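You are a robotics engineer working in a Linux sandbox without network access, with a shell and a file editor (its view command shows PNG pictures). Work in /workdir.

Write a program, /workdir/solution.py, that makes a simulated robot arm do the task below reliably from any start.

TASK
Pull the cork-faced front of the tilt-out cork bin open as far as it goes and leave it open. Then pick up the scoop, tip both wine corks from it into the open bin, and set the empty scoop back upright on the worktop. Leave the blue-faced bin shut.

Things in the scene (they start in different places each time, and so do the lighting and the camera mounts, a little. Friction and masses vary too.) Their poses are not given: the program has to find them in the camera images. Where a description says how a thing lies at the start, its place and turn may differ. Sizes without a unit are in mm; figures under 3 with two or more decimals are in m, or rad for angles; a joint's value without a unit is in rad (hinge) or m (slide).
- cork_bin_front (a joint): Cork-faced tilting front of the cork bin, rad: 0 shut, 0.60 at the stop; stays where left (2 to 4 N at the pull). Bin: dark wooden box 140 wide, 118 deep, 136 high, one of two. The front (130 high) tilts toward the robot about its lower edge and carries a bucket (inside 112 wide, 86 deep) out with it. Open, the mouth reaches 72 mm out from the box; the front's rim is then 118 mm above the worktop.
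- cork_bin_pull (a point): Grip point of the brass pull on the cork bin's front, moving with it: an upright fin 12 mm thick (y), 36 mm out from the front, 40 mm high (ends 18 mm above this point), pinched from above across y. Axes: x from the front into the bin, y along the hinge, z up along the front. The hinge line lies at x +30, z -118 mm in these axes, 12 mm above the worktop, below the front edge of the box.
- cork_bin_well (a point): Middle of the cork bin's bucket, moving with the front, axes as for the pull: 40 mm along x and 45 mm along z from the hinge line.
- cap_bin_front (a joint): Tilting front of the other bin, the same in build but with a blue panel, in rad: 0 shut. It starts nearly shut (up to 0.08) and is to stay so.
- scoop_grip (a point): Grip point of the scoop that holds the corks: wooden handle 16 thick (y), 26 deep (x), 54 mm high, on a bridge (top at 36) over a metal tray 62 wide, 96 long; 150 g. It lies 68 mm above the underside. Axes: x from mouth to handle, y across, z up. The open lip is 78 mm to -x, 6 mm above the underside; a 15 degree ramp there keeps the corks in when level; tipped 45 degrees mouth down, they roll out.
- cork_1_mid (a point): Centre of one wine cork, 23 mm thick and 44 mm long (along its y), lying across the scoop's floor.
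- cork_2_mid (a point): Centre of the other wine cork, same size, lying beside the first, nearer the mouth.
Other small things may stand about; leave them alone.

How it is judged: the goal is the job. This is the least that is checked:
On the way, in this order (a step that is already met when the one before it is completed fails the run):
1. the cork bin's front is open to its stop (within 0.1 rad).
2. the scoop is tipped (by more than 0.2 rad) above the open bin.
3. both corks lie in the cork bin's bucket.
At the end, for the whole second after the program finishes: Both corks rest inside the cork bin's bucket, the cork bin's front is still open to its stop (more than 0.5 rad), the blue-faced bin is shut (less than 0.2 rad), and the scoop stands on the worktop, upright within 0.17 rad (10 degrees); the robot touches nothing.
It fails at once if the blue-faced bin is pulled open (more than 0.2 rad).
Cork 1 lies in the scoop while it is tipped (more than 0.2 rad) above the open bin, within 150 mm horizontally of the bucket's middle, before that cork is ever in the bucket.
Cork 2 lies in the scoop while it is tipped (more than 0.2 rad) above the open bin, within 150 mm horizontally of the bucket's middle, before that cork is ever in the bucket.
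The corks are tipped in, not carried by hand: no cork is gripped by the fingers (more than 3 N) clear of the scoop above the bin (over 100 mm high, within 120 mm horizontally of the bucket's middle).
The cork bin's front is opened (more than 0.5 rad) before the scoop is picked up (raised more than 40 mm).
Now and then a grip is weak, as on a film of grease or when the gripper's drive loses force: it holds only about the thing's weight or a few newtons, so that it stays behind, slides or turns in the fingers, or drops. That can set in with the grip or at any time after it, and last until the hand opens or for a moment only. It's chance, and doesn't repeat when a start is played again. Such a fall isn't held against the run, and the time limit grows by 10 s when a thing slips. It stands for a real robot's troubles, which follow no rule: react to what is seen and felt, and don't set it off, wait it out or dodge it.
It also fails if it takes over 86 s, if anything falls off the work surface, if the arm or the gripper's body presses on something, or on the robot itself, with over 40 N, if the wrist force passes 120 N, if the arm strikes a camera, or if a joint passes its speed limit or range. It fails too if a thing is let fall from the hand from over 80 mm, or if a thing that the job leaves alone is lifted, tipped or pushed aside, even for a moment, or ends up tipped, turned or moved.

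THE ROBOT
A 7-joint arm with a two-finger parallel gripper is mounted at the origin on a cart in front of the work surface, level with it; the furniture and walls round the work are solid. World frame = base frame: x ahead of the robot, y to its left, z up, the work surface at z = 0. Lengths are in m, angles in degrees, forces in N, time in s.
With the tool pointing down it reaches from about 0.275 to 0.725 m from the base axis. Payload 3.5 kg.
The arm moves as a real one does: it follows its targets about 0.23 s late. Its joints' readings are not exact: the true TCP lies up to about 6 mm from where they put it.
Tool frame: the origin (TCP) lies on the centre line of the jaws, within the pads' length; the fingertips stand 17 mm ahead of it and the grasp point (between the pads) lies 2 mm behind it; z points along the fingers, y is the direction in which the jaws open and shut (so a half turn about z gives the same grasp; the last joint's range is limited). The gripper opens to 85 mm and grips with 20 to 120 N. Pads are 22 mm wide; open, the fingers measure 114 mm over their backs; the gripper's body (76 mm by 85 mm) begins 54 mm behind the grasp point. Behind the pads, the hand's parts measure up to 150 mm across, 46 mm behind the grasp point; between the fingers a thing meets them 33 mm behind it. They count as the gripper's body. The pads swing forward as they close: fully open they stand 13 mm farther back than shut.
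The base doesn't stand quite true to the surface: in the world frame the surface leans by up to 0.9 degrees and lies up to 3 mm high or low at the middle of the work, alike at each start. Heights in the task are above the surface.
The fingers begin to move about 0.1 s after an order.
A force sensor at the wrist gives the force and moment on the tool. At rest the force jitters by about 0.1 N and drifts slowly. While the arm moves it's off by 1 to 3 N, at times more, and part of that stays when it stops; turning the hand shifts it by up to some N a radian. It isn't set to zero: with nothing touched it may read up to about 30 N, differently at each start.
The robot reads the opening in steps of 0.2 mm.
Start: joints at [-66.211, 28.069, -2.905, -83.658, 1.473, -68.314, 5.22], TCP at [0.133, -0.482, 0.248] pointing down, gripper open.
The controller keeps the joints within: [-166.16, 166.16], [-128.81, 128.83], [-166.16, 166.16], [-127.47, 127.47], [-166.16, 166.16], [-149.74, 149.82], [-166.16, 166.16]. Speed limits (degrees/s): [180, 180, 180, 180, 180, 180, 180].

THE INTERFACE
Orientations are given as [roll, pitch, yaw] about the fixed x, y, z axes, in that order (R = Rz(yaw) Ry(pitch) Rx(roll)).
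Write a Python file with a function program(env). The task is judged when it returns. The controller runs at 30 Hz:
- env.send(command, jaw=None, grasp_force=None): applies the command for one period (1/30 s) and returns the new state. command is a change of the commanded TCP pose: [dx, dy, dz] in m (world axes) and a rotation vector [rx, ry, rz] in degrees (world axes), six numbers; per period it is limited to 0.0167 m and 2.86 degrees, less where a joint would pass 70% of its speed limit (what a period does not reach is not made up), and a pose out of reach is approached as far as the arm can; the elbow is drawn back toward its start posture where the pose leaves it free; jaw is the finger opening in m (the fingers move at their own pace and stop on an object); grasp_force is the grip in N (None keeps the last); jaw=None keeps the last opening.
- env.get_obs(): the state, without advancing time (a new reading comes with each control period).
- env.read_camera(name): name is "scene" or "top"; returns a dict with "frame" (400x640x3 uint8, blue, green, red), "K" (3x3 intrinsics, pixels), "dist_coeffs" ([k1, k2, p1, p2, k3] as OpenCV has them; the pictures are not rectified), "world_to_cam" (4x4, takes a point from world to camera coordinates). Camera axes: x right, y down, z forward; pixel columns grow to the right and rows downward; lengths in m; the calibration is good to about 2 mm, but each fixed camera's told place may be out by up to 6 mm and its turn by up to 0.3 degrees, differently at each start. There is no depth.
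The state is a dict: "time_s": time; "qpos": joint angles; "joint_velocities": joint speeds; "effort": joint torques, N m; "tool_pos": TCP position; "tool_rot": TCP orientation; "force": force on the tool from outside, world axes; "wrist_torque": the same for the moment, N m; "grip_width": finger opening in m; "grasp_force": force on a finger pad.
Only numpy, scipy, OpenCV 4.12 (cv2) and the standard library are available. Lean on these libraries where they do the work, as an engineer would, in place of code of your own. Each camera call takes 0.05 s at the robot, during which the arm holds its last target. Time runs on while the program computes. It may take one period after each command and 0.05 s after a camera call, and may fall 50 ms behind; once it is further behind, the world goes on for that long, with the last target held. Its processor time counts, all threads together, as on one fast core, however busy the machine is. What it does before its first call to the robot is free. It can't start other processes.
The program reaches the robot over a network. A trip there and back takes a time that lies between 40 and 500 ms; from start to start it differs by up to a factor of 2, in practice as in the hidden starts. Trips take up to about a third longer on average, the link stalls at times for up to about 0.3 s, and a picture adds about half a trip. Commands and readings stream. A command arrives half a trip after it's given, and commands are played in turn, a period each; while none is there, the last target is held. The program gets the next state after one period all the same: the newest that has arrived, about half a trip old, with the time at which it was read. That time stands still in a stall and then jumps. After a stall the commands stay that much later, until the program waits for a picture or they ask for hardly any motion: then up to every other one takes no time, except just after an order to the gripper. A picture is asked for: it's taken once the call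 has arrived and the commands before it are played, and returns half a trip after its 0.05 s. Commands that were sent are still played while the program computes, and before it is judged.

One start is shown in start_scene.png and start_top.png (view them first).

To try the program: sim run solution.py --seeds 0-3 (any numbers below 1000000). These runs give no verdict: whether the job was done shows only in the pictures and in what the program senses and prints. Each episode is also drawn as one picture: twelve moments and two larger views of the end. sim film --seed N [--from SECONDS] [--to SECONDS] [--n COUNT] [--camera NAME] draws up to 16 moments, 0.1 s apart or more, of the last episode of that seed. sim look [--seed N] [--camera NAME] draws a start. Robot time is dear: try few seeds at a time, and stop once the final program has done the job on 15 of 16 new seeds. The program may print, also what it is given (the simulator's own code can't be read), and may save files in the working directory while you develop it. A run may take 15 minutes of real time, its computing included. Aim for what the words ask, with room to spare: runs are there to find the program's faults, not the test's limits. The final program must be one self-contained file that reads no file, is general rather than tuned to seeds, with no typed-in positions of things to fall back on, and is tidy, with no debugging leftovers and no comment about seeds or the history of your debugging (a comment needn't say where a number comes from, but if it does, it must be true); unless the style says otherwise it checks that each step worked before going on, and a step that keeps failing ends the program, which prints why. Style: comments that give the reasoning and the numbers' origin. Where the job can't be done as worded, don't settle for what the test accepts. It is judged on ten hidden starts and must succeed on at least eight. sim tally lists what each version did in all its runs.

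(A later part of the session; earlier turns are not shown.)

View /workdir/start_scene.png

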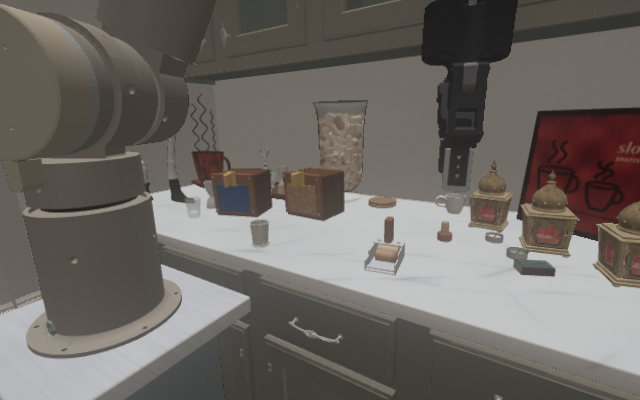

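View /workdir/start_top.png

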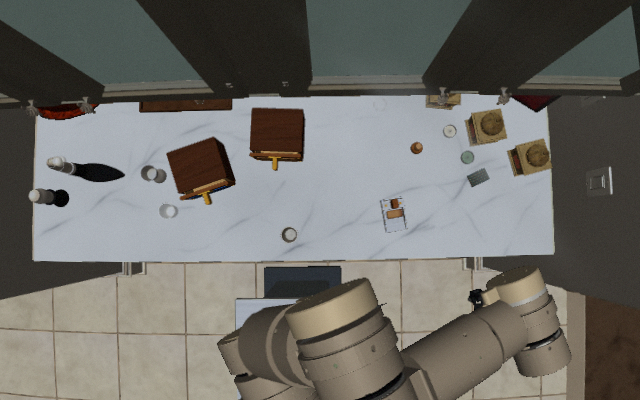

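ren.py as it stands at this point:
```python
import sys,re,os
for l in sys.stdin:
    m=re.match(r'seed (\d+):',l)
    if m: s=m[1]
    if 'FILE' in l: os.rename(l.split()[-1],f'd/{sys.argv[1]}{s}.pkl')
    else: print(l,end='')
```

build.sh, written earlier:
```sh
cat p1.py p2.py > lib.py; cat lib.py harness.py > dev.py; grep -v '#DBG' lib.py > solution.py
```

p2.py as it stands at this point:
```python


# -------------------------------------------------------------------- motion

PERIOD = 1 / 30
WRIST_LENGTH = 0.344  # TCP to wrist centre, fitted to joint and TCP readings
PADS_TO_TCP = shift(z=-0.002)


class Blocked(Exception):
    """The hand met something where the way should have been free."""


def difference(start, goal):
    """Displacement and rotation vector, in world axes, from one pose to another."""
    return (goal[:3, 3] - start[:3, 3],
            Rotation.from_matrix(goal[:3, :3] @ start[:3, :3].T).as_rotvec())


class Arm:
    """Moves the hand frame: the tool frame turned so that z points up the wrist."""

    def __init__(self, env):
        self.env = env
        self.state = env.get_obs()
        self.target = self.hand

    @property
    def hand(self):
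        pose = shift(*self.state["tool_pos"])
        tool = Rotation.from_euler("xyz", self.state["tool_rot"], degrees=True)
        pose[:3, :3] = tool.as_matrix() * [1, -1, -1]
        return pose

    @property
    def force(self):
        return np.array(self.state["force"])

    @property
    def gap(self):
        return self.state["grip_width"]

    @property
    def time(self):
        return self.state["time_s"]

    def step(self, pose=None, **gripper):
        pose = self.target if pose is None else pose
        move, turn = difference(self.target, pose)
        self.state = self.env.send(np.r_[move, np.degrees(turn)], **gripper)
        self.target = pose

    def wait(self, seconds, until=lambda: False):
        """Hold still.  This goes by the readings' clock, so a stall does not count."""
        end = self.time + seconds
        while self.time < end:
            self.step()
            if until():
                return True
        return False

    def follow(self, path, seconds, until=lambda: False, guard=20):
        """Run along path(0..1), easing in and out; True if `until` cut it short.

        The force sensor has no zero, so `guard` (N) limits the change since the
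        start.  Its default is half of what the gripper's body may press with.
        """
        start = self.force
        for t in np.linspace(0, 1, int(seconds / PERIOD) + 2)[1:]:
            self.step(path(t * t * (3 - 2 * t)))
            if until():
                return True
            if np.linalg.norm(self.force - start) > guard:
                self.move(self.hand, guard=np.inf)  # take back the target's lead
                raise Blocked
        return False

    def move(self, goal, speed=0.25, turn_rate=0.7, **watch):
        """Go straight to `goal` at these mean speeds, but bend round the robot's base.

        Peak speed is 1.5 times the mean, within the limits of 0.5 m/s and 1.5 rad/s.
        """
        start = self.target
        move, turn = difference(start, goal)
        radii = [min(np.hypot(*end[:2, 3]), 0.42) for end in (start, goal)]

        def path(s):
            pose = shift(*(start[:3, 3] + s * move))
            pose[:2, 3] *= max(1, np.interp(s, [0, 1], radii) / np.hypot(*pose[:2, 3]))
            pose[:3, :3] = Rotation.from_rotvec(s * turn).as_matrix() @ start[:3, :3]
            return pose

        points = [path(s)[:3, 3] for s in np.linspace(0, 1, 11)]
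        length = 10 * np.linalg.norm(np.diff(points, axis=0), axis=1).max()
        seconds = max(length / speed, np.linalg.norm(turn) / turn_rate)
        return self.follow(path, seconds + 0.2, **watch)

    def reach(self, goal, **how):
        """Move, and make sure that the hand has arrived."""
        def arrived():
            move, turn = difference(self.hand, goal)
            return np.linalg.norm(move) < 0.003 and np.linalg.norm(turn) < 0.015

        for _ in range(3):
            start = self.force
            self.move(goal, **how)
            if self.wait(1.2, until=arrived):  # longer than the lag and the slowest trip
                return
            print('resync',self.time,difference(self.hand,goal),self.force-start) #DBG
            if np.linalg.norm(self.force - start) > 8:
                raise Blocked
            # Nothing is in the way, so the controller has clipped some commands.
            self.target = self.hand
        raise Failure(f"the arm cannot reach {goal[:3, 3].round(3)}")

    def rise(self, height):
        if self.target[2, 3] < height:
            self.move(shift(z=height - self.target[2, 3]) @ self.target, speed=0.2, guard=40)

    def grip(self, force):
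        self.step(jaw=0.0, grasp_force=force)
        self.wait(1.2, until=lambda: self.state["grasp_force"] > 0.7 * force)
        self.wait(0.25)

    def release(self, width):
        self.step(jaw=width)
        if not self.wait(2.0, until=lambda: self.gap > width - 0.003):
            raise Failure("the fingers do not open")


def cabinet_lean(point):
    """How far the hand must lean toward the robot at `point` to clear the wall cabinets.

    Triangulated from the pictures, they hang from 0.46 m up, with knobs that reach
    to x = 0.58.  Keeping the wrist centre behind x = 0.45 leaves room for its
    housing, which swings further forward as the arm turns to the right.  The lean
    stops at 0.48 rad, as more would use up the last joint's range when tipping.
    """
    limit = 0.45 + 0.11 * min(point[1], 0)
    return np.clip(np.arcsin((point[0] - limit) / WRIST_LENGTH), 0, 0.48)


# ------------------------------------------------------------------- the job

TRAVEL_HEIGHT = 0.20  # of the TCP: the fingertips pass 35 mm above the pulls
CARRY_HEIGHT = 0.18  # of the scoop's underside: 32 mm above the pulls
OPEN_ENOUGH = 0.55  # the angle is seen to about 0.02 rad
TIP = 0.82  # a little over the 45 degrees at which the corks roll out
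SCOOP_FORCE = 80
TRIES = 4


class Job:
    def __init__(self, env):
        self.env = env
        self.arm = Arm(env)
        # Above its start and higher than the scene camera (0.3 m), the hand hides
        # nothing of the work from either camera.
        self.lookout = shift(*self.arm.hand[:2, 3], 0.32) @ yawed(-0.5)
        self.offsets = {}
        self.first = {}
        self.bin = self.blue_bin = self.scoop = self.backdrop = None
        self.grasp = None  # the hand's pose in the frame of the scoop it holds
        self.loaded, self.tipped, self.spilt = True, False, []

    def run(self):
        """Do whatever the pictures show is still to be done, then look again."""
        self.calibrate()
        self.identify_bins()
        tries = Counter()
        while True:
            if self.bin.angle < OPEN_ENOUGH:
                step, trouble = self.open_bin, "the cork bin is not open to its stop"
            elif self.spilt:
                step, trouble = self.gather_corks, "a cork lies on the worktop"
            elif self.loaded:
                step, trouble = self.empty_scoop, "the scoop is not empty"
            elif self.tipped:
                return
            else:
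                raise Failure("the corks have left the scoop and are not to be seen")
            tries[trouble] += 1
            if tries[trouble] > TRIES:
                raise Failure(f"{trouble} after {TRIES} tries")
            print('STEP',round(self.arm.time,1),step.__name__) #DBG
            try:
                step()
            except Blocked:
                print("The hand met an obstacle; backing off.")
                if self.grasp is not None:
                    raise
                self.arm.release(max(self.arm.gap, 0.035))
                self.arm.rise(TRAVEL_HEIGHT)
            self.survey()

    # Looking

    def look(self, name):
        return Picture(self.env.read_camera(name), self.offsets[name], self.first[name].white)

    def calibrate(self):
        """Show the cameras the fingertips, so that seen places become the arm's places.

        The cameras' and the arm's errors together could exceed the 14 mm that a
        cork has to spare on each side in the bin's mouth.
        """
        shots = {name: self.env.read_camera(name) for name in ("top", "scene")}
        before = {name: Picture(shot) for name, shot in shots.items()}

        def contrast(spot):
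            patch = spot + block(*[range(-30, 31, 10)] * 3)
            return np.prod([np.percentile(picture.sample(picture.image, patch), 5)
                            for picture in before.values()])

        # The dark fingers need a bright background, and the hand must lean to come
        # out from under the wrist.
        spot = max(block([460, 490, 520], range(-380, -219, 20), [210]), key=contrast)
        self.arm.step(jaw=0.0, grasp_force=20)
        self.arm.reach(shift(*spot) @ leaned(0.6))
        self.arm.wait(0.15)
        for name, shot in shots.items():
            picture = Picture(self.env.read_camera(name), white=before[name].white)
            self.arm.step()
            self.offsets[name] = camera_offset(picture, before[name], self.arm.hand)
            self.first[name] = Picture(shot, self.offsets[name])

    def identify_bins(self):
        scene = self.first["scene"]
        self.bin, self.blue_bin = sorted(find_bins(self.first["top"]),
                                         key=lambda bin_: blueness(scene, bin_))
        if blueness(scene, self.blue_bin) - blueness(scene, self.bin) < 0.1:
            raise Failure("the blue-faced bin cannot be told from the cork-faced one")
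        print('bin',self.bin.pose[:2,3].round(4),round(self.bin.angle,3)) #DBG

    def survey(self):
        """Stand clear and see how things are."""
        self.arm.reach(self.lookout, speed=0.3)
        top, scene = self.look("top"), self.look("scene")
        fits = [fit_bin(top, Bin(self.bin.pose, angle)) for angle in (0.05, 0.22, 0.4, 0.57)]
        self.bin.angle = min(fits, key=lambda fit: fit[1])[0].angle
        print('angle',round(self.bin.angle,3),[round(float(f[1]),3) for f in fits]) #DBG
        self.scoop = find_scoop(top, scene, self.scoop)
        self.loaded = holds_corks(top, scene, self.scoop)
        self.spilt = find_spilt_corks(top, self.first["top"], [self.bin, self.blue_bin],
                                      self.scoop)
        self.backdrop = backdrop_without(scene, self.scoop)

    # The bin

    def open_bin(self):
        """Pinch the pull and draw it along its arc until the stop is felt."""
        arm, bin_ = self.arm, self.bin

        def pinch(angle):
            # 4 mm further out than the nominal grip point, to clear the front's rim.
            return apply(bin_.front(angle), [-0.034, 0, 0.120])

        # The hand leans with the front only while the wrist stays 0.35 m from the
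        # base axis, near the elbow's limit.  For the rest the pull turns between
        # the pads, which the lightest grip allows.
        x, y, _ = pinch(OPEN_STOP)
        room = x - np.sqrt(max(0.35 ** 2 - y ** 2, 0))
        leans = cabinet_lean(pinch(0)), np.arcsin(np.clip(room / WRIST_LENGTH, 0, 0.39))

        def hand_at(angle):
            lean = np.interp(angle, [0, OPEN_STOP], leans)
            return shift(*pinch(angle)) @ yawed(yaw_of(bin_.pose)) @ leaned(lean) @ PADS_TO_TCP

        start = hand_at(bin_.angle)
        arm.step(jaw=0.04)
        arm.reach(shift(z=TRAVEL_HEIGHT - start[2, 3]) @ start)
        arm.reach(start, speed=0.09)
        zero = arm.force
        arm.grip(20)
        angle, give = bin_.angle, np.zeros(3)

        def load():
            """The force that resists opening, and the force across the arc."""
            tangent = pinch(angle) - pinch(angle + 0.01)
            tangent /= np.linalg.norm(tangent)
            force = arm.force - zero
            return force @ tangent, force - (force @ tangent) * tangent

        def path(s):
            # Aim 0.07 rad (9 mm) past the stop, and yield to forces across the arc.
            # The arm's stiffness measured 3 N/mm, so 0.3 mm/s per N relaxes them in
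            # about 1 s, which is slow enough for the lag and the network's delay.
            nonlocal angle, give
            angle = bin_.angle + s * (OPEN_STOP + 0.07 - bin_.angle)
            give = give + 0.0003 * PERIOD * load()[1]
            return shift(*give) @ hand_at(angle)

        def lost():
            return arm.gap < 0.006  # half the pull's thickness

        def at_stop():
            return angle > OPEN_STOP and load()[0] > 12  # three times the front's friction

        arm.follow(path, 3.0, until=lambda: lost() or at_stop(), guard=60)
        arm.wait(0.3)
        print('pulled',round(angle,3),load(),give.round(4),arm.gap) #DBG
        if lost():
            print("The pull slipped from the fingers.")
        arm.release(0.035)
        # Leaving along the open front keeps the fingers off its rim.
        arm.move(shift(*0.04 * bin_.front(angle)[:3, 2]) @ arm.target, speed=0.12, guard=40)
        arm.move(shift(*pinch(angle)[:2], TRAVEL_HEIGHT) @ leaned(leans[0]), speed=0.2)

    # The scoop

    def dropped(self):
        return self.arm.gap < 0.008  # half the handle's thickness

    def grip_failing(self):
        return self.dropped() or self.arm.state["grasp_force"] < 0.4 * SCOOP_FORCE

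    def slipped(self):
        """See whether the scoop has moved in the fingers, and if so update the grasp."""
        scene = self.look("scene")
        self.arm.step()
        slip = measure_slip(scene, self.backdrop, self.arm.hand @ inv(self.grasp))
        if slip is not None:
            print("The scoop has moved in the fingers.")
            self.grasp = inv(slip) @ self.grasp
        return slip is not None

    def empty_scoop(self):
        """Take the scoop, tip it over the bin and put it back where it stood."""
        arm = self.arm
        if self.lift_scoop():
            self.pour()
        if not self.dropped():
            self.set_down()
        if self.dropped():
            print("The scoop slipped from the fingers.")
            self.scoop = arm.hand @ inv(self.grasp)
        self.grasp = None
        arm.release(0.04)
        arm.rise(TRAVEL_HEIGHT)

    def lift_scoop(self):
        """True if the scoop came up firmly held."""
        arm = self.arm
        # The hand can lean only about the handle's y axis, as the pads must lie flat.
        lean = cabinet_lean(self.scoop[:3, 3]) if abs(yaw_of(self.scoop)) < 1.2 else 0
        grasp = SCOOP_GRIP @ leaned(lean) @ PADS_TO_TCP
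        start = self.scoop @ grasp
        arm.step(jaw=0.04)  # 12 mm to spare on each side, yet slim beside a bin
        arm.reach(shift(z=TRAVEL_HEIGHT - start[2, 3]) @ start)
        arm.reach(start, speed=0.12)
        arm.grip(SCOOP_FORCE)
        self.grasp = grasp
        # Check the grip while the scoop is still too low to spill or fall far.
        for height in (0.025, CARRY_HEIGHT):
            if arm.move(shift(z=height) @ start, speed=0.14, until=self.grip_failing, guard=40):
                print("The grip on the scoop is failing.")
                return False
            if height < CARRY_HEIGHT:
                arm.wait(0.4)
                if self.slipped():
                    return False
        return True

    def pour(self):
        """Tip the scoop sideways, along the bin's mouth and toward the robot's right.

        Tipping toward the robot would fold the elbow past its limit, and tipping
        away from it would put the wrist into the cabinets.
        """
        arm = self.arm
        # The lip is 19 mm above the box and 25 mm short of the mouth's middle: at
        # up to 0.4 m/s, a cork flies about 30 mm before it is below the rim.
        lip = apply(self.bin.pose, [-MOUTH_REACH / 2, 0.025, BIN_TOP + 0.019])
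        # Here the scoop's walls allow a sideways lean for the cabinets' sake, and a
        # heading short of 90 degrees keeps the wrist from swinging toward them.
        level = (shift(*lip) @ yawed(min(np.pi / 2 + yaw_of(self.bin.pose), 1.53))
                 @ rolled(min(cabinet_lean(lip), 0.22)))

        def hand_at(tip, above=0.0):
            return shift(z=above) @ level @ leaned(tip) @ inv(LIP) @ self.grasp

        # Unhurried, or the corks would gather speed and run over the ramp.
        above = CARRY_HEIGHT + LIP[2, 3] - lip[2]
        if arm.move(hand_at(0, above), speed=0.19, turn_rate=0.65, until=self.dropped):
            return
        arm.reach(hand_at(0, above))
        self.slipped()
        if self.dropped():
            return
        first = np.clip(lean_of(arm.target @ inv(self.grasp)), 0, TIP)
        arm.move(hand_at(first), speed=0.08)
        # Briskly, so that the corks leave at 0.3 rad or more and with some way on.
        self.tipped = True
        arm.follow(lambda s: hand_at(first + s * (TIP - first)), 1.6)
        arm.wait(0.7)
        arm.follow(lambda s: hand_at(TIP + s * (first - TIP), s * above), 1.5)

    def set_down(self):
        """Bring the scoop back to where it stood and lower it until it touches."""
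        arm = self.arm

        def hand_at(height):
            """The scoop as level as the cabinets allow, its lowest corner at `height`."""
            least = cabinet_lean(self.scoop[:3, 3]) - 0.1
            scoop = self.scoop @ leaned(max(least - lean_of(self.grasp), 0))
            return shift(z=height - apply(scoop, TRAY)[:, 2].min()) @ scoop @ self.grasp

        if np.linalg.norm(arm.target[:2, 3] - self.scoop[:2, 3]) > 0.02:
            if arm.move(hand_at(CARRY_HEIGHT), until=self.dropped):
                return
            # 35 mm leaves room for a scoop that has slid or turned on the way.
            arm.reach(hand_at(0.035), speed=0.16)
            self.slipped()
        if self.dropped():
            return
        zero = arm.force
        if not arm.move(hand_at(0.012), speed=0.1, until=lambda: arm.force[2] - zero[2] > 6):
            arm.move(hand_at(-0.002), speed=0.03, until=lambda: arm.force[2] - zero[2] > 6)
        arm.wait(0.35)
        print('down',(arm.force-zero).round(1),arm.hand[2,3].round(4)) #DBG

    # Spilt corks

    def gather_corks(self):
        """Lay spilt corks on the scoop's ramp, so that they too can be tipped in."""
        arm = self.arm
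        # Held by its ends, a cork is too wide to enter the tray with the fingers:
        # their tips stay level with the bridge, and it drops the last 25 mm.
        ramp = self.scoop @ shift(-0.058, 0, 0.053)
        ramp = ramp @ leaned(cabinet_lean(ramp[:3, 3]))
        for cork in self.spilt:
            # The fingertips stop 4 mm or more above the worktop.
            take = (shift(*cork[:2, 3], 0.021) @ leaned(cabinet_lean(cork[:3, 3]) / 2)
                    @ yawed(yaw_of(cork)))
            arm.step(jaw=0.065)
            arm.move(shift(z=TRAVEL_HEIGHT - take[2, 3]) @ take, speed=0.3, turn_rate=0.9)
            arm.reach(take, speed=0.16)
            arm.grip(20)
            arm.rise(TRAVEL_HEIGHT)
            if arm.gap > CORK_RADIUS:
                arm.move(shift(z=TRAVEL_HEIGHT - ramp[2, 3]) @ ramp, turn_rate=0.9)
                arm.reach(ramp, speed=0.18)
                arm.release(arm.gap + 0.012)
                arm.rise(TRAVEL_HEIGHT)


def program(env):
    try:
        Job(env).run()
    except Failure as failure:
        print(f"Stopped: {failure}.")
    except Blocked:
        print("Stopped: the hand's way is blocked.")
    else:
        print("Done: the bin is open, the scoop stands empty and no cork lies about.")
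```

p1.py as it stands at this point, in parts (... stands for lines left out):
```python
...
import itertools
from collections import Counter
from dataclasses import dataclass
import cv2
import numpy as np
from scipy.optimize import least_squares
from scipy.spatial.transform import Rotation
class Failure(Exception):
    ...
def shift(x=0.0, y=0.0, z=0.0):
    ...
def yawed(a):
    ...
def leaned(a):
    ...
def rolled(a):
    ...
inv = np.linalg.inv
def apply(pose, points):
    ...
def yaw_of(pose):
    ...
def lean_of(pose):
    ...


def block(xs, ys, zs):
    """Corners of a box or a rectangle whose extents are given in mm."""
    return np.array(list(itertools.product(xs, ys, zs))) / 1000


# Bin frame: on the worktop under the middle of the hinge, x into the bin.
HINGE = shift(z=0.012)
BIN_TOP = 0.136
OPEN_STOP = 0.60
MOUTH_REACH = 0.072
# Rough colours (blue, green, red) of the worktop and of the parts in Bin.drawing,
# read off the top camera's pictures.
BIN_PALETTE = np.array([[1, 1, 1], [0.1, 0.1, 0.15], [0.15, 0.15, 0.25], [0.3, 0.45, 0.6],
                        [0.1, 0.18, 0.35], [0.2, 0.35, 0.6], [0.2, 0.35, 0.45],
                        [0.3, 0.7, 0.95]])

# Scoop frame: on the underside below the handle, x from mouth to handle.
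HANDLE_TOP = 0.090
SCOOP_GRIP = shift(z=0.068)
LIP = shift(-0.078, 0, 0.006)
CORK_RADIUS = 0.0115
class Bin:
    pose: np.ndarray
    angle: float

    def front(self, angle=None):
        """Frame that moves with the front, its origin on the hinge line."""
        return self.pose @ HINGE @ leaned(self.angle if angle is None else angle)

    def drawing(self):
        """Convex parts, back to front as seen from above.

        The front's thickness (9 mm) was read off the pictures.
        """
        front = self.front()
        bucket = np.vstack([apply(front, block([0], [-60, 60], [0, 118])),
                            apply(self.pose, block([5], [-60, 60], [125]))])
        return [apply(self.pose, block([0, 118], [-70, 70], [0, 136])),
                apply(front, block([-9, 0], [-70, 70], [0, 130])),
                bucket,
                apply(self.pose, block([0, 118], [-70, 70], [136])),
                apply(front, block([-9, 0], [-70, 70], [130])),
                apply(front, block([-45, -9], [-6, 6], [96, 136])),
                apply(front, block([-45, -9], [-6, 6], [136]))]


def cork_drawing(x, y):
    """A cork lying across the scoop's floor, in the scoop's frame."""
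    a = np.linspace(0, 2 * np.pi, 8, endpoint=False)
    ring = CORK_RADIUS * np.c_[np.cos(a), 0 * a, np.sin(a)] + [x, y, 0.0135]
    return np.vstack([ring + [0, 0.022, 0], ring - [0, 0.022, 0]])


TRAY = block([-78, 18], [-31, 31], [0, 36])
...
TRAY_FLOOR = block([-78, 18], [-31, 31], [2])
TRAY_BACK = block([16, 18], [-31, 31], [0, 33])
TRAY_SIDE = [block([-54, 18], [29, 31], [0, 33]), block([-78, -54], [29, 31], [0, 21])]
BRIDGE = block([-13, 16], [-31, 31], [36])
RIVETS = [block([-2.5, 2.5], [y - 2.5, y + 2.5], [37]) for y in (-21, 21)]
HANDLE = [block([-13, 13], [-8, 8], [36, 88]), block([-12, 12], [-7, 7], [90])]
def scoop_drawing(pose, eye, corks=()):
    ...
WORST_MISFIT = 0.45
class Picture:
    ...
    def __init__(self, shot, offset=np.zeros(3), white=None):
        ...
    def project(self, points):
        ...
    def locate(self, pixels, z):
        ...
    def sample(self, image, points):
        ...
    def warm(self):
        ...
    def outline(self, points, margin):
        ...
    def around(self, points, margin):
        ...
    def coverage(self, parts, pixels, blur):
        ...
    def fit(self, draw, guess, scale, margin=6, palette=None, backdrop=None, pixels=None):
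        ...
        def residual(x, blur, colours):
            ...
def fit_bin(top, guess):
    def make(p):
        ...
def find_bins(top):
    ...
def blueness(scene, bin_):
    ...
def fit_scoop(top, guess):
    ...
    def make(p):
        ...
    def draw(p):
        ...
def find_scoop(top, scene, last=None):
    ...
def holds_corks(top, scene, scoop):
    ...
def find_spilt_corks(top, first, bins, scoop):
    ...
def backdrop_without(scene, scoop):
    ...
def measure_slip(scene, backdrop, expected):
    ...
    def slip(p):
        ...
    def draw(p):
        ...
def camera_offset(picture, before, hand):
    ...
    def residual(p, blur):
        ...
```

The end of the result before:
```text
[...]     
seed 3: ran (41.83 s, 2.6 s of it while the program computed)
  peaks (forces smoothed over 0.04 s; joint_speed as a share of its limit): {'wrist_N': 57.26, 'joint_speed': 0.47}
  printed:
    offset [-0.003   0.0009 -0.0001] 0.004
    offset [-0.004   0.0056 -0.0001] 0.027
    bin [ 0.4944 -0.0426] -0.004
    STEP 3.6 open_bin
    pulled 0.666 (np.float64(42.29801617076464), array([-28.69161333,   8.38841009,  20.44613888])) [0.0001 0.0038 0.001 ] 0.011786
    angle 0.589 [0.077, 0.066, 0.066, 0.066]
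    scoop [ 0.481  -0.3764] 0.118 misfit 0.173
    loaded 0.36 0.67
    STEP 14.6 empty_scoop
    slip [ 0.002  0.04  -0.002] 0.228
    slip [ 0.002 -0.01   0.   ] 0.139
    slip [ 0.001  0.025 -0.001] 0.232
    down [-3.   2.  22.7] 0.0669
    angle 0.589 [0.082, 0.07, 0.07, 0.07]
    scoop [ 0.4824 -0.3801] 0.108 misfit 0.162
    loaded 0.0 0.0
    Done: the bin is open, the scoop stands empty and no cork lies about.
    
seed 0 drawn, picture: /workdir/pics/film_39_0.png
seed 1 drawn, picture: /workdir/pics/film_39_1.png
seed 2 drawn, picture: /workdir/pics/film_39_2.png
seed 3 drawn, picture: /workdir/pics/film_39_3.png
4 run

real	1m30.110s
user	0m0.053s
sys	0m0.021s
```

```bash
cd /workdir; cat > tr.py <<'E'
import sys,pickle,numpy as np
np.set_printoptions(precision=1,suppress=True,linewidth=200)
log,shots=pickle.load(open(f'd/r{sys.argv[1]}.pkl','rb'));a,b,k=map(float,sys.argv[2:5])
cmd=log[0][2]['tool_pos']+np.cumsum([c[:3] for c,_,_ in log],0)
I=[i for i,l in enumerate(log) if a<l[2]['time_s']<b]
for i in I[::int(k)]:
    o=log[i][2];z=log[I[0]][2]; print(round(o['time_s'],2),o['tool_pos']*1e3,(cmd[i]-o['tool_pos'])*1e3,o['force']-z['force'],(o['wrist_torque']-z['wrist_torque'])*100,round(o['grip_width']*1e3,1),round(o['grasp_force'],1))
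E
python3 tr.py 0 7.9 13.3 5; echo; python3 tr.py 0 37.5 41.5 4; echo; python3 tr.py 1 19.3 24.5 4
```

```text
7.93 [395.7 187.6 128.7] [ 1.2 -0.2 -1.5] [0. 0. 0.] [0. 0. 0.] 40.0 0.0
8.09 [396.2 187.1 128. ] [ 0.8  0.3 -0.8] [-0.1 -0.1  0.2] [-2.6  0.4 -0.5] 40.0 0.0
8.27 [397.1 190.1 128. ] [-0.1 -2.8 -0.8] [ 2.2 17.3  5.8] [354.8 -19.7   6.5] 15.6 8.3
8.43 [397.3 192.  128. ] [-0.3 -4.7 -0.8] [ 2.1 17.2  4.8] [333.8 -36.4  -4.9] 11.8 29.1
8.59 [397.3 192.  128. ] [-0.3 -4.7 -0.8] [ 1.1 16.7  7.5] [323.6 -17.6  -5.8] 11.8 29.6
8.77 [397.3 192.  128. ] [-0.9 -3.7 -0.7] [ 0.6 16.6  8.2] [321.2  -7.   -6.2] 11.8 29.8
8.93 [397.3 192.  128. ] [-2.6 -2.6 -1. ] [ 2.3 15.4  5.7] [305.3 -34.2  -5.7] 11.8 29.2
9.1 [397.  192.1 128. ] [-4.9 -1.5 -2. ] [ 5.2 10.1 -5.7] [215.5 -87.7  -5.9] 11.8 27.4
9.27 [396.  192.3 127.6] [-7.  -0.7 -3.4] [ 6.8  6.9 -0.8] [ 159.1 -155.8   -1.2] 11.8 28.0
9.43 [394.2 192.7 126.9] [-9.2 -0.  -4.6] [ 4.1  4.9 12. ] [ 121.  -141.9   -1.6] 11.8 29.6
9.59 [390.4 193.3 125.2] [-10.3   0.4  -4.7] [ 0.4  3.6 20.9] [107.8 -79.3  -0.4] 11.8 30.8
9.77 [385.9 194.2 123.1] [-10.9   0.6  -4.7] [ 1.4  2.4 15.2] [  83.8 -104.3    2.6] 11.8 29.9
9.93 [381.1 195.  120.7] [-11.2   0.7  -5.2] [6.1 1.1 3.3] [  59.3 -179.5    8.2] 11.8 28.2
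10.1 [376.3 195.9 118.2] [-11.    0.7  -6.4] [11.4 -0.2 -6.4] [  36.6 -252.    10.6] 11.8 26.7
10.27 [372.  196.8 115.8] [-10.9   0.7  -8.4] [ 16.4  -2.5 -17.3] [  -8.8 -317.    12.6] 11.8 25.1
10.43 [367.  197.7 112.5] [-9.7  0.4 -9.8] [ 8.4 -1.4 -1.3] [  11.1 -193.3   10.6] 11.8 27.1
10.6 [361.8 198.6 108.5] [-8.6  0.2 -9.6] [-4.   0.9 16.8] [60.9 -1.9  4.9] 11.8 29.9
10.76 [356.9 199.5 104.2] [-8.   0.1 -8.5] [-10.    1.9  21.6] [81.9 88.5  5. ] 11.8 30.7
10.93 [352.7 200.3 100.2] [-7.5 -0.1 -7.3] [-6.7  1.1 16.2] [65.7 43.8  5.1] 11.8 30.2
11.1 [349.6 200.9  97. ] [-7.3 -0.2 -6.9] [ 0.5 -1.   7.5] [ 27.  -70.5   5.9] 11.8 28.8
11.27 [346.8 201.4  94.1] [-6.4 -0.4 -6.4] [ 7.7 -1.8  0. ] [   7.8 -179.7    7.4] 11.8 27.6
11.43 [344.2 201.9  91.4] [-4.7 -0.8 -5.6] [ 9.1 -2.  -1.5] [   3.9 -196.4    8.9] 11.8 27.2
11.59 [343.1 202.1  90. ] [-3.8 -1.  -4.9] [ 2.4 -2.7 25.4] [ -20.8 -142.4    6.6] 11.8 31.0
11.77 [343.1 202.2  89.8] [-3.8 -1.  -4.7] [-6.3 -3.5 58.5] [-51.7 -61.8  10.3] 11.8 36.2
11.93 [343.1 202.2  89.8] [-3.8 -1.  -4.7] [-8.3 -3.4 67.9] [-64.5 -46.7   9.2] 11.8 38.1
12.09 [340.8 201.8  87.9] [-1.5 -0.7 -2.8] [-1.7  0.7 -1.3] [ 6.5 47.7  7.6] 15.3 0.0
12.26 [338.6 200.8  85.4] [0.5 0.4 0. ] [-0.3  0.2 -1.3] [ 2.2 31.9  8.6] 34.9 0.0
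12.43 [338.  201.3  85.2] [-5.7  1.1  8.9] [-0.1 -0.2 -0.5] [ 1.3 27.4  9.1] 35.0 0.0
12.6 [335.7 200.8  86.7] [-13.8   3.4  20.8] [ 0.4 -0.3 -1.3] [-0.5 27.4  8.2] 35.0 0.0
12.77 [328.9 202.7  97. ] [-13.8   2.6  19.2] [ 0.  -0.3 -0.8] [ 1.1 26.4  8.4] 35.0 0.0
12.93 [319.9 204.8 109.1] [-2.5 -0.3 16.1] [-0.1 -0.4 -0.6] [-0.8 29.3  7.5] 35.0 0.0
13.1 [314.4 204.1 115.9] [11.1 -2.2 36.1] [-0.3  0.5 -1.7] [ 4.6 30.   8.7] 35.0 0.0
13.27 [316.  201.3 129.9] [18.3 -2.3 52.1] [-1.   0.1 -1.5] [ 0.3 25.5  5.2] 35.0 0.0

37.52 [ 408.5 -192.6  157.4] [  0.5   0.4 -56.4] [0. 0. 0.] [0. 0. 0.] 15.1 83.3
37.65 [ 408.3 -192.5  136. ] [  0.7   0.3 -34.9] [-0.4  0.3  0.7] [-0.4 -0.2  2.4] 15.1 83.3
37.79 [ 407.9 -192.4  116.5] [  1.    0.1 -15.5] [-0.1  0.7  0.3] [-1.4 -1.4  1.6] 15.1 83.3
37.92 [ 407.6 -192.3  106.1] [ 1.4  0.  -5.1] [0.2 0.4 0.1] [0.9 0.6 2.2] 15.1 83.3
38.42 [ 407.6 -192.3  100.7] [1.4 0.  0.3] [0.4 0.5 0.9] [-1.3 -0.5  1.5] 15.1 83.3
38.87 [ 407.8 -192.5  101.2] [ 1.2  0.2 -5.4] [0.3 0.7 0.6] [-0.7 -0.6  1.1] 15.1 83.3
38.99 [ 407.9 -192.5  101.1] [  1.    0.3 -15.5] [0.2 0.9 0.8] [-0.4  1.1  1.1] 15.1 83.3
39.13 [ 409.1 -192.9   98.3] [ -0.1   0.6 -19.9] [0.2 0.8 1.2] [-1.2 -1.   2. ] 15.1 83.3
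39.27 [ 408.2 -192.8   89.3] [  0.8   0.5 -12. ] [0.1 0.8 0.1] [-0.7  0.1  0.2] 15.1 83.3
39.4 [ 407.3 -192.7   81.6] [ 1.6  0.4 -7.2] [0.1 0.5 0.5] [-1.  -0.9  0.7] 15.1 83.3
39.53 [ 407.8 -192.8   78.7] [ 1.2  0.5 -8.1] [0.1 0.7 0.7] [0.4 0.2 1.6] 15.1 83.3
39.67 [ 408.1 -192.6   75.9] [ 0.9  0.3 -9. ] [0.  0.7 1. ] [-0.1  0.1  4.1] 15.1 83.3
39.8 [ 408.  -192.4   72.1] [ 1.   0.1 -7.7] [-0.2  0.6  0.5] [0.6 1.  2. ] 15.1 83.3
39.93 [ 409.1 -192.7   69.6] [-0.2  0.4 -5.5] [ 3.7  4.  23.6] [37.8 69.6 -9.1] 15.1 86.1
40.07 [ 409.8 -193.1   67.9] [-0.8  0.8 -3.8] [ 2.5  5.2 35.9] [ 73.  124.3  -7.3] 15.1 87.6
40.2 [ 409.8 -193.1   67.9] [-0.8  0.8 -3.7] [-0.4  9.6 53.4] [157.8 191.9  -6.5] 15.1 89.6
40.33 [ 409.8 -193.1   67.8] [-0.8  0.8 -3.7] [-2.2 11.3 61.3] [231.1 191.2 -11.9] 15.1 91.1
40.47 [ 408.  -192.1   64. ] [ 1.  -0.2  0.1] [-0.4  1.5  0.1] [ 3.5 11.   1.7] 24.6 0.0
40.6 [ 407.5 -192.1   63.8] [ 1.4 -0.2  0.9] [-0.1  1.2  1.7] [1.2 5.8 2.6] 39.8 0.0
40.73 [ 407.8 -192.4   63.9] [ 1.2  0.2 12.5] [0.1 0.7 2.4] [-1.5  2.5  1.6] 40.0 0.0
40.87 [ 407.4 -192.4   64.4] [ 1.6  0.1 34.9] [0.3 0.9 1.6] [-1.2 -0.5  2.8] 40.0 0.0
40.99 [ 405.3 -191.3   72.1] [ 3.7 -1.  56.2] [-0.4  0.4  1.3] [-2.6  4.1  0.4] 40.0 0.0
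41.12 [ 406.8 -192.1   91.8] [ 2.1 -0.2 66.1] [-0.3  0.9  2.1] [-3.9  1.   1.5] 40.0 0.0
41.27 [ 407.3 -192.1  119.3] [ 1.7 -0.1 63.6] [0.5 0.3 1.9] [-1.5  3.2  2.7] 40.0 0.0
41.4 [ 407.7 -192.3  147.7] [ 1.3  0.  50.3] [0.3 0.5 2. ] [-2.3  2.2  1.1] 40.0 0.0

19.31 [ 472.9 -246.3  200.7] [ 2.   1.  -1.6] [0. 0. 0.] [0. 0. 0.] 40.0 0.0
19.44 [ 473.4 -246.   200.5] [ 1.5  0.7 -8.6] [-0.1  0.1 -0.1] [-1.  -0.1  0.6] 40.0 0.0
19.57 [ 473.9 -245.9  200.2] [  1.    0.6 -21.1] [-0.3  0.2  0.1] [1.3 2.7 0.5] 40.0 0.0
19.71 [ 475.8 -246.6  197.6] [ -0.9   1.3 -35.3] [-0.3 -0.3  0.9] [ 0.6 -2.4  0.1] 40.0 0.0
19.84 [ 475.  -245.6  187.5] [ -0.1   0.3 -44.4] [-0.1 -0.   0.3] [ 0.1 -0.4  1.1] 40.0 0.0
19.98 [ 474.8 -245.2  173.2] [  0.2  -0.1 -50.1] [-0.7  0.1  0.4] [ 0.6  0.8 -0.2] 40.0 0.0
20.11 [ 474.7 -245.   155.9] [  0.3  -0.2 -52.1] [-0.5  0.5 -0. ] [1.2 0.8 0.2] 40.0 0.0
20.24 [ 474.5 -245.1  136.9] [  0.4  -0.2 -49.9] [-0.2  0.7  0.2] [0.  0.1 0.6] 40.0 0.0
20.38 [ 474.1 -245.5  117.6] [  0.8   0.2 -43.4] [-0.1 -0.2  0.2] [ 0.3 -0.2  0.4] 40.0 0.0
20.51 [ 474.1 -245.2   99.3] [  0.8  -0.1 -32.2] [0.2 0.5 0.1] [ 1.  -0.8  0.3] 40.0 0.0
20.63 [ 473.9 -245.1   84.7] [  1.   -0.2 -18.7] [-0.4 -0.2 -0.2] [ 0.9 -1.5 -1. ] 40.0 0.0
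20.77 [ 473.8 -245.3   73.4] [ 1.2 -0.  -7.3] [-0.3  0.3 -0.3] [-1.3  0.9  0.7] 40.0 0.0
20.91 [ 473.8 -245.5   68.6] [ 1.1  0.2 -2.6] [-0.5 -0.1 -0.4] [-0.   0.2  1.2] 40.0 0.0
21.04 [ 474.3 -245.4   67.4] [ 0.7  0.1 -1.3] [-0.3  0.2  0.2] [-0.2 -0.7  1. ] 40.0 0.0
21.18 [ 474.3 -245.2   66.8] [ 0.6 -0.1 -0.7] [-0.   0.2 -0.3] [0.3 0.3 0.5] 37.5 0.0
21.31 [ 474.  -245.2   66.3] [ 0.9 -0.1 -0.2] [0.4 2.  0.3] [15.7 -6.7  2.6] 17.9 0.0
21.44 [ 473.6 -245.9   66.5] [ 1.3  0.6 -0.4] [0.2 0.  3.5] [ 11.4 -20.9  -1.3] 15.1 78.5
21.57 [ 473.6 -245.9   66.5] [ 1.3  0.6 -0.4] [ 0.5 -0.5  6.1] [  0.4 -30.   -3.5] 15.1 78.8
21.71 [ 473.6 -245.9   66.5] [1.3 0.6 3.5] [ 1.1 -0.8  7. ] [ -3.8 -40.5  -3.9] 15.1 79.0
21.84 [ 473.6 -245.8   66.5] [ 1.4  0.5 15.2] [ 0.6 -0.5  7.3] [  2.2 -33.9  -3.1] 15.1 79.0
21.98 [ 472.9 -245.4   66.5] [ 2.   0.1 24.1] [ 0.6 -0.6  0.2] [ -3.5 -23.9  -0.7] 15.1 78.1
22.11 [ 471.6 -244.3   72.5] [ 3.3 -1.  18.5] [-0.1  0.7 -2.3] [-0.   3.6  0. ] 15.1 77.8
22.24 [ 473.9 -245.2   84.3] [ 1.  -0.1  6.8] [ 0.3  0.4 -1.1] [-0.6  1.3 -0. ] 15.1 77.8
22.38 [ 474.1 -245.4   89.5] [0.8 0.1 1.6] [-0.  -0.1 -1.5] [-1.3 -0.7  0.5] 15.1 78.1
23.12 [ 473.8 -245.5   91.3] [ 1.2  0.2 -0.3] [-0.3  0.4 -1.6] [1.6 3.5 0.7] 15.6 28.5
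23.26 [ 473.8 -245.5   91.3] [ 1.2  0.2 -6.6] [-0.1  0.4 -1.8] [0.4 4.5 1.3] 15.6 28.5
23.39 [ 473.8 -245.5   91.3] [  1.2   0.2 -12.9] [-0.2  0.3 -1.7] [0.9 1.8 1.1] 15.6 28.5
23.52 [ 475.2 -246.4   90.7] [ -0.3   1.2 -13.4] [ 0.1  0.2 -1.1] [-0.6  0.6  0.9] 15.6 28.5
23.66 [ 474.9 -246.5   84.4] [ 0.   1.2 -9.9] [-0.5 -0.1 -1.8] [2.  4.6 1.1] 15.6 28.5
23.79 [ 473.8 -245.6   79.6] [ 1.1  0.3 -9. ] [-0.2  0.1 -1.7] [1.2 4.8 0.4] 15.6 28.5
23.93 [ 474.2 -245.7   77.2] [  0.7   0.4 -10.3] [-0.1  0.1 -1.6] [0.5 2.4 1.8] 15.6 28.5
24.06 [ 474.1 -245.7   73.7] [ 0.8  0.4 -9.3] [-0.1  0.2 -1.2] [ 2.1  2.5 -0.2] 15.6 28.5
24.18 [ 473.9 -245.6   70. ] [ 1.   0.3 -6. ] [-0.3  0.2 -0.5] [1.7 3.  0.2] 15.6 28.3
24.32 [ 474.1 -245.7   66.9] [ 0.8  0.4 -2.9] [-0.2  0.3  3.2] [14.7 -8.9  0.2] 15.6 28.5
24.46 [ 474.  -245.7   65.3] [ 0.9  0.4 -1.2] [-0.3  0.3  3.1] [ 13.6 -10.8   1.2] 15.6 28.5
```

```bash
cd /workdir; python3 - <<'E'
s=open('p2.py').read()
a=s.index('        def path(s):\n            # Aim'); b=s.index("        print('pulled'")
s=s[:a]+'''        def arc(first, last):
            def path(s):
                nonlocal angle, give
                angle = first + s * (last - first)
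                # Yield to forces across the arc.  Relaxing them over 1 s is slow
                # enough to be stable with the arm's lag and the network's delay.
                give = give + load()[1] / STIFFNESS * PERIOD
                return shift(*give) @ hand_at(angle)
            return path

        def lost():
            return arm.gap < 0.006  # half the pull's thickness

        def ended():
            return lost() or load()[0] > 12  # three times the front's friction

        # Go nearly to the stop, then feel for it over 9 mm at a few mm/s.
        near = OPEN_STOP - 0.01
        if not arm.follow(arc(angle, near), 2.5, until=lost, guard=60):
            arm.follow(arc(near, near + 0.07), 2.5, until=ended, guard=60)
        arm.ease_off()
'''+s[b:]
s=s.replace("PADS_TO_TCP = shift(z=-0.002)\n","""PADS_TO_TCP = shift(z=-0.002)
STIFFNESS = np.array([6000, 3000, 20000])  # N/m, roughly as felt while holding the pull
# Outer points of the fingers, knuckles and body at a 40 mm opening, about the grasp point.
HAND_OUTLINE = np.vstack([block([-11, 0, 11], [-35, 35], [-19, 0, 20]),
                          block([-18, 0, 18], [-68, -50, 50, 68], [28, 46, 70]),
                          block([-38, 0, 38], [-43, 0, 43], [54, 90])])
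""")
s=s.replace('''    def rise(self''','''    def ease_off(self):
        """After a touch, take back the downward lead that the target has over the hand."""
        self.step(shift(z=np.clip(self.hand[2, 3] - self.target[2, 3], 0, 0.015)) @ self.target)

    def rise(self''')
a=s.index('        zero = arm.force\n        if not arm.move(hand_at(0.012)'); b=s.index("        print('down'")
s=s[:a]+'''        zero = arm.force

        def touching():
            return arm.force[2] - zero[2] > 4  # above the moving sensor's 3 N of error

        # The last 10 mm go slowly, as the arm is stiff and the touch is felt late.
        if not arm.move(hand_at(0.010), speed=0.08, until=touching):
            arm.move(hand_at(0.0), speed=0.007, until=touching)
        arm.ease_off()
        arm.wait(0.2)
'''+s[b:]
s=s.replace("0.4 * SCOOP_FORCE","0.7 * SCOOP_FORCE")
s=s.replace('''        lean = cabinet_lean(self.scoop[:3, 3]) if abs(yaw_of(self.scoop)) < 1.2 else 0
''','''        # Take the least lean that clears the cabinets and leaves 15 mm to the bins.
        least = cabinet_lean(self.scoop[:3, 3]) if abs(yaw_of(self.scoop)) < 1.2 else 0
        lean = max(np.linspace(least, MOST_LEAN, 7), key=lambda lean: min(room(lean), 0.015))
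''').replace('''        # The hand can lean only''','''
        def room(lean):
            outline = apply(self.scoop @ SCOOP_GRIP @ leaned(lean), HAND_OUTLINE)
            return min(bin_.distance(outline) for bin_ in (self.bin, self.blue_bin))

        # The hand can lean only''')
s=s.replace("        grasp = SCOOP_GRIP @ leaned(lean)","        print('lean',round(lean,2),round(room(lean),3)) #DBG\n        grasp = SCOOP_GRIP @ leaned(lean)")
s=s.replace('''right.  The lean
    stops at 0.48 rad, as more would use up the last joint's range when tipping.
''','right.\n').replace("0, 0.48)","0, MOST_LEAN)").replace("PADS_TO_TCP = ","MOST_LEAN = 0.48  # a grasp that leans more uses up the last joint's range when tipping\nPADS_TO_TCP = ")
open('p2.py','w').write(s)
s=open('p1.py').read()
s=s.replace('''    def drawing(self):''','''    def distance(self, points):
        """Least distance from `points` to the box, the front and the pull."""
        def to_block(pose, corners):
            local = apply(inv(pose), points)
            return np.linalg.norm(local - local.clip(corners.min(0), corners.max(0)), axis=1).min()

        return min(to_block(self.pose, BOX), to_block(self.front(), FRONT),
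                   to_block(self.front(), PULL))

    def drawing(self):''')
s=s.replace('''"""Convex parts, back to front as seen from above.

        The front's thickness (9 mm) was read off the pictures.
        """''','"""Convex parts, back to front as seen from above; tops are lit differently."""')
a=s.index("        return [apply(self.pose, block([0, 118]");b=s.index("def cork_drawing")
s=s[:a]+'''        return [apply(self.pose, BOX), apply(front, FRONT), bucket,
                apply(self.pose, top_of(BOX)), apply(front, top_of(FRONT)),
                apply(front, PULL), apply(front, top_of(PULL))]


'''+s[b:]
s=s.replace("# Bin frame:",'''def top_of(corners):
    return corners[corners[:, 2] == corners[:, 2].max()]


# Bin frame:''')
s=s.replace("BIN_TOP = 0.136\n","""BIN_TOP = 0.136
BOX = block([0, 118], [-70, 70], [0, 136])
# These two are about the hinge.  The front's thickness was read off the pictures.
FRONT = block([-9, 0], [-70, 70], [0, 130])
PULL = block([-45, -9], [-6, 6], [96, 136])
""")
open('p1.py','w').write(s)
E
sh build.sh; sim run dev.py --seeds 8,12,14,15,16,26,28,31 | python3 ren.py r
```

```text
seed 8: ran (49.39 s, 2.58 s of it while the program computed)
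  peaks (forces smoothed over 0.04 s; joint_speed as a share of its limit): {'wrist_N': 24.98, 'joint_speed': 0.46}
  printed:
    offset [-0.0036  0.0022 -0.0003] 0.003
    offset [0.0004 0.0003 0.0023] 0.03
    bin [0.4151 0.2535] 0.032
    STEP 3.7 open_bin
    pulled 0.637 (np.float64(13.197255197373531), array([-6.40816416,  0.93248034,  4.80311337])) [-0.0005  0.0056  0.0004] 0.011786
    angle 0.583 [0.094, 0.083, 0.082, 0.082]
    scoop [ 0.4202 -0.289 ] 0.307 misfit 0.131
    loaded 0.36 0.67
    STEP 19.0 empty_scoop
    lean 0.01 0.151
    slip [ 0.001  0.053 -0.001] 0.154
    slip [0.001 0.055 0.003] 0.282
    slip [ 0.002  0.066 -0.   ] 0.196
    down [ 0.2 -0.1 -0.1] 0.0665
    angle 0.583 [0.095, 0.084, 0.083, 0.083]
    scoop [ 0.4212 -0.2904] 0.292 misfit 0.133
    loaded 0.0 0.0
    Done: the bin is open, the scoop stands empty and no cork lies about.
    
seed 12: ran (45.09 s, 2.72 s of it while the program computed)
  peaks (forces smoothed over 0.04 s; joint_speed as a share of its limit): {'wrist_N': 30.79, 'joint_speed': 0.4}
  printed:
    offset [-0.005   0.0102 -0.0003] 0.005
    offset [-0.0032  0.0038 -0.0019] 0.034
    bin [ 0.5026 -0.1718] 0.047
    STEP 3.9 open_bin
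    pulled 0.618 (np.float64(15.640529909103353), array([-8.86180092,  4.59837518,  7.41222406])) [-0.0003  0.0012  0.0006] 0.011786
    angle 0.583 [0.062, 0.046, 0.046, 0.046]
    scoop [ 0.4971 -0.3873] -0.316 misfit 0.181
    loaded 0.36 0.38
    STEP 14.9 empty_scoop
    lean 0.26 0.071
    slip [ 0.001  0.044 -0.004] 0.151
    slip [ 0.002 -0.007  0.001] 0.141
    slip [-0.001  0.025 -0.002] 0.214
    down [-0.7  0.6  5. ] 0.0669
    angle 0.582 [0.069, 0.052, 0.052, 0.052]
    scoop [ 0.498  -0.3868] -0.337 misfit 0.168
    loaded 0.0 0.0
    Done: the bin is open, the scoop stands empty and no cork lies about.
    
seed 14: ran (45.48 s, 2.82 s of it while the program computed)
  peaks (forces smoothed over 0.04 s; joint_speed as a share of its limit): {'wrist_N': 29.13, 'joint_speed': 0.31}
  printed:
    offset [-0.004   0.0128 -0.0002] 0.005
    offset [-0.0041  0.007   0.0024] 0.026
    bin [ 0.4524 -0.1136] 0.032
    STEP 3.7 open_bin
    pulled 0.645 (np.float64(15.730907246544884), array([-6.64586346,  1.35754867,  4.83496922])) [-0.0008  0.0043  0.0008] 0.011786
    angle 0.592 [0.059, 0.054, 0.054, 0.054]
    scoop [ 0.4451 -0.4408] -0.445 misfit 0.158
    loaded 0.36 0.1
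    STEP 15.5 empty_scoop
    lean 0.13 0.185
    slip [ 0.001  0.04  -0.006] 0.143
    slip [ 0.    -0.038  0.001] 0.052
    slip [-0.     0.026 -0.004] 0.121
    down [-0.5  1.4  6.8] 0.0669
    angle 0.592 [0.065, 0.059, 0.059, 0.059]
    scoop [ 0.4452 -0.4423] -0.448 misfit 0.154
    loaded 0.0 0.0
    Done: the bin is open, the scoop stands empty and no cork lies about.
    
seed 15: ran (45.18 s, 3.08 s of it while the program computed)
  peaks (forces smoothed over 0.04 s; joint_speed as a share of its limit): {'wrist_N': 22.81, 'joint_speed': 0.51}
  printed:
    offset [-0.0027  0.0084 -0.    ] 0.007
    offset [-0.0009  0.0002 -0.003 ] 0.026
    bin [0.5288 0.0612] 0.068
    STEP 3.5 open_bin
    pulled 0.628 (np.float64(13.621922091743725), array([-5.85480058,  1.85694152,  4.73035689])) [0.0002 0.0052 0.0004] 0.011786
    angle 0.586 [0.118, 0.045, 0.042, 0.042]
    scoop [ 0.3855 -0.3981] -0.766 misfit 0.135
    loaded 0.36 0.1
    STEP 16.4 empty_scoop
    lean 0.0 0.136
    slip [ 0.007  0.087 -0.005] 0.137
    slip [0.005 0.106 0.002] 0.371
    slip [ 0.004  0.086 -0.003] 0.126
    down [ 1.6  0.9 16.4] 0.0763
    angle 0.587 [0.125, 0.05, 0.046, 0.046]
    scoop [ 0.3889 -0.4006] -0.771 misfit 0.138
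    loaded 0.0 0.0
    Done: the bin is open, the scoop stands empty and no cork lies about.
    
seed 16: ran (44.13 s, 2.41 s of it while the program computed)
  peaks (forces smoothed over 0.04 s; joint_speed as a share of its limit): {'wrist_N': 24.1, 'joint_speed': 0.49}
  printed:
    offset [-0.0087  0.0007 -0.0006] 0.005
    offset [-0.0029  0.0027 -0.0033] 0.031
    bin [ 0.569  -0.0258] 0.045
    STEP 3.6 open_bin
    pulled 0.637 (np.float64(13.720088803532322), array([-8.66555747,  2.63384636,  6.71851304])) [0.0001 0.0031 0.0003] 0.011786
    angle 0.583 [0.103, 0.07, 0.082, 0.082]
    scoop [ 0.4465 -0.31  ] 0.22 misfit 0.115
    loaded 0.39 0.76
    STEP 15.8 empty_scoop
    lean 0.09 0.155
    slip [ 0.002  0.027 -0.003] 0.218
    slip [0.001 0.001 0.001] 0.181
    slip [ 0.001  0.017 -0.002] 0.225
    down [-0.2  0.1  1.9] 0.0668
    angle 0.583 [0.104, 0.076, 0.087, 0.087]
    scoop [ 0.4465 -0.3118] 0.21 misfit 0.12
    loaded 0.0 0.0
    Done: the bin is open, the scoop stands empty and no cork lies about.
    
seed 26: ran (46.26 s, 3.29 s of it while the program computed)
  peaks (forces smoothed over 0.04 s; joint_speed as a share of its limit): {'wrist_N': 32.55, 'joint_speed': 0.42}
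  printed:
    offset [-0.0097  0.0123 -0.0005] 0.005
    offset [-0.0064  0.0089 -0.0028] 0.021
    bin [0.466 0.025] -0.003
    STEP 3.5 open_bin
    pulled 0.64 (np.float64(14.266169306673532), array([-5.31910389,  1.95723843,  3.93107641])) [-0.0008  0.0052  0.0008] 0.011786
    angle 0.585 [0.094, 0.056, 0.054, 0.054]
    scoop [ 0.436  -0.3147] -0.353 misfit 0.15
    loaded 0.36 0.19
    STEP 16.4 empty_scoop
    lean 0.2 0.004
    slip [ 0.001  0.005 -0.003] 0.074
    slip [ 0.001 -0.025  0.002] 0.103
    slip [-0.001  0.038 -0.003] 0.095
    down [-0.5  1.1  5.7] 0.0668
    angle 0.585 [0.113, 0.058, 0.056, 0.056]
    scoop [ 0.4353 -0.3157] -0.373 misfit 0.175
    loaded 0.0 0.0
    Done: the bin is open, the scoop stands empty and no cork lies about.
    
seed 28: ran (47.45 s, 2.43 s of it while the program computed)
  peaks (forces smoothed over 0.04 s; joint_speed as a share of its limit): {'wrist_N': 24.97, 'joint_speed': 0.5}
  printed:
    offset [-0.0041  0.0115 -0.0004] 0.005
    offset [-0.0053  0.0063 -0.0039] 0.035
    bin [0.4719 0.226 ] 0.065
    STEP 3.6 open_bin
    pulled 0.64 (np.float64(13.802716316977765), array([-5.89387832,  2.75650898,  4.75643995])) [0.0002 0.0042 0.0005] 0.011786
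    angle 0.585 [0.092, 0.074, 0.073, 0.072]
    scoop [ 0.4615 -0.1827] 0.437 misfit 0.165
    loaded 0.36 0.67
    STEP 18.6 empty_scoop
    lean 0.09 0.032
    slip [ 0.     0.063 -0.002] 0.132
    slip [-0.001  0.033  0.001] 0.099
    slip [ 0.001  0.054 -0.002] 0.182
    down [-0.  -0.3 -0.2] 0.0665
    angle 0.586 [0.102, 0.078, 0.077, 0.077]
    scoop [ 0.4631 -0.1835] 0.42 misfit 0.2
    loaded 0.0 0.0
    Done: the bin is open, the scoop stands empty and no cork lies about.
    
seed 31: ran (45.08 s, 2.94 s of it while the program computed)
  peaks (forces smoothed over 0.04 s; joint_speed as a share of its limit): {'wrist_N': 39.63, 'joint_speed': 0.45}
  printed:
    offset [ 0.0005  0.008  -0.0001] 0.006
    offset [-0.0021  0.0042  0.0029] 0.036
    bin [ 0.5568 -0.2331] 0.0
    STEP 3.7 open_bin
    pulled 0.638 (np.float64(13.466046531804885), array([-8.81524461,  1.59268438,  6.73047535])) [ 0.0004 -0.0012  0.0002] 0.011786
    angle 0.582 [0.095, 0.058, 0.057, 0.057]
    scoop [ 0.4233 -0.4042] -0.344 misfit 0.163
    loaded 0.36 0.14
    STEP 15.2 empty_scoop
    lean 0.05 0.046
    slip [ 0.002  0.027 -0.004] 0.144
    slip [ 0.003 -0.014 -0.002] 0.242
    slip [-0.001  0.03  -0.003] 0.133
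    down [-0.8  1.5  8.7] 0.0669
    angle 0.582 [0.119, 0.059, 0.058, 0.058]
    scoop [ 0.4248 -0.4047] -0.351 misfit 0.152
    loaded 0.0 0.0
    Done: the bin is open, the scoop stands empty and no cork lies about.
    
seed 8 drawn, picture: /workdir/pics/film_47_8.png
seed 12 drawn, picture: /workdir/pics/film_47_12.png
seed 14 drawn, picture: /workdir/pics/film_47_14.png
seed 15 drawn, picture: /workdir/pics/film_47_15.png
seed 16 drawn, picture: /workdir/pics/film_47_16.png
seed 26 drawn, picture: /workdir/pics/film_47_26.png
seed 28 drawn, picture: /workdir/pics/film_47_28.png
seed 31 drawn, picture: /workdir/pics/film_47_31.png
8 run
```

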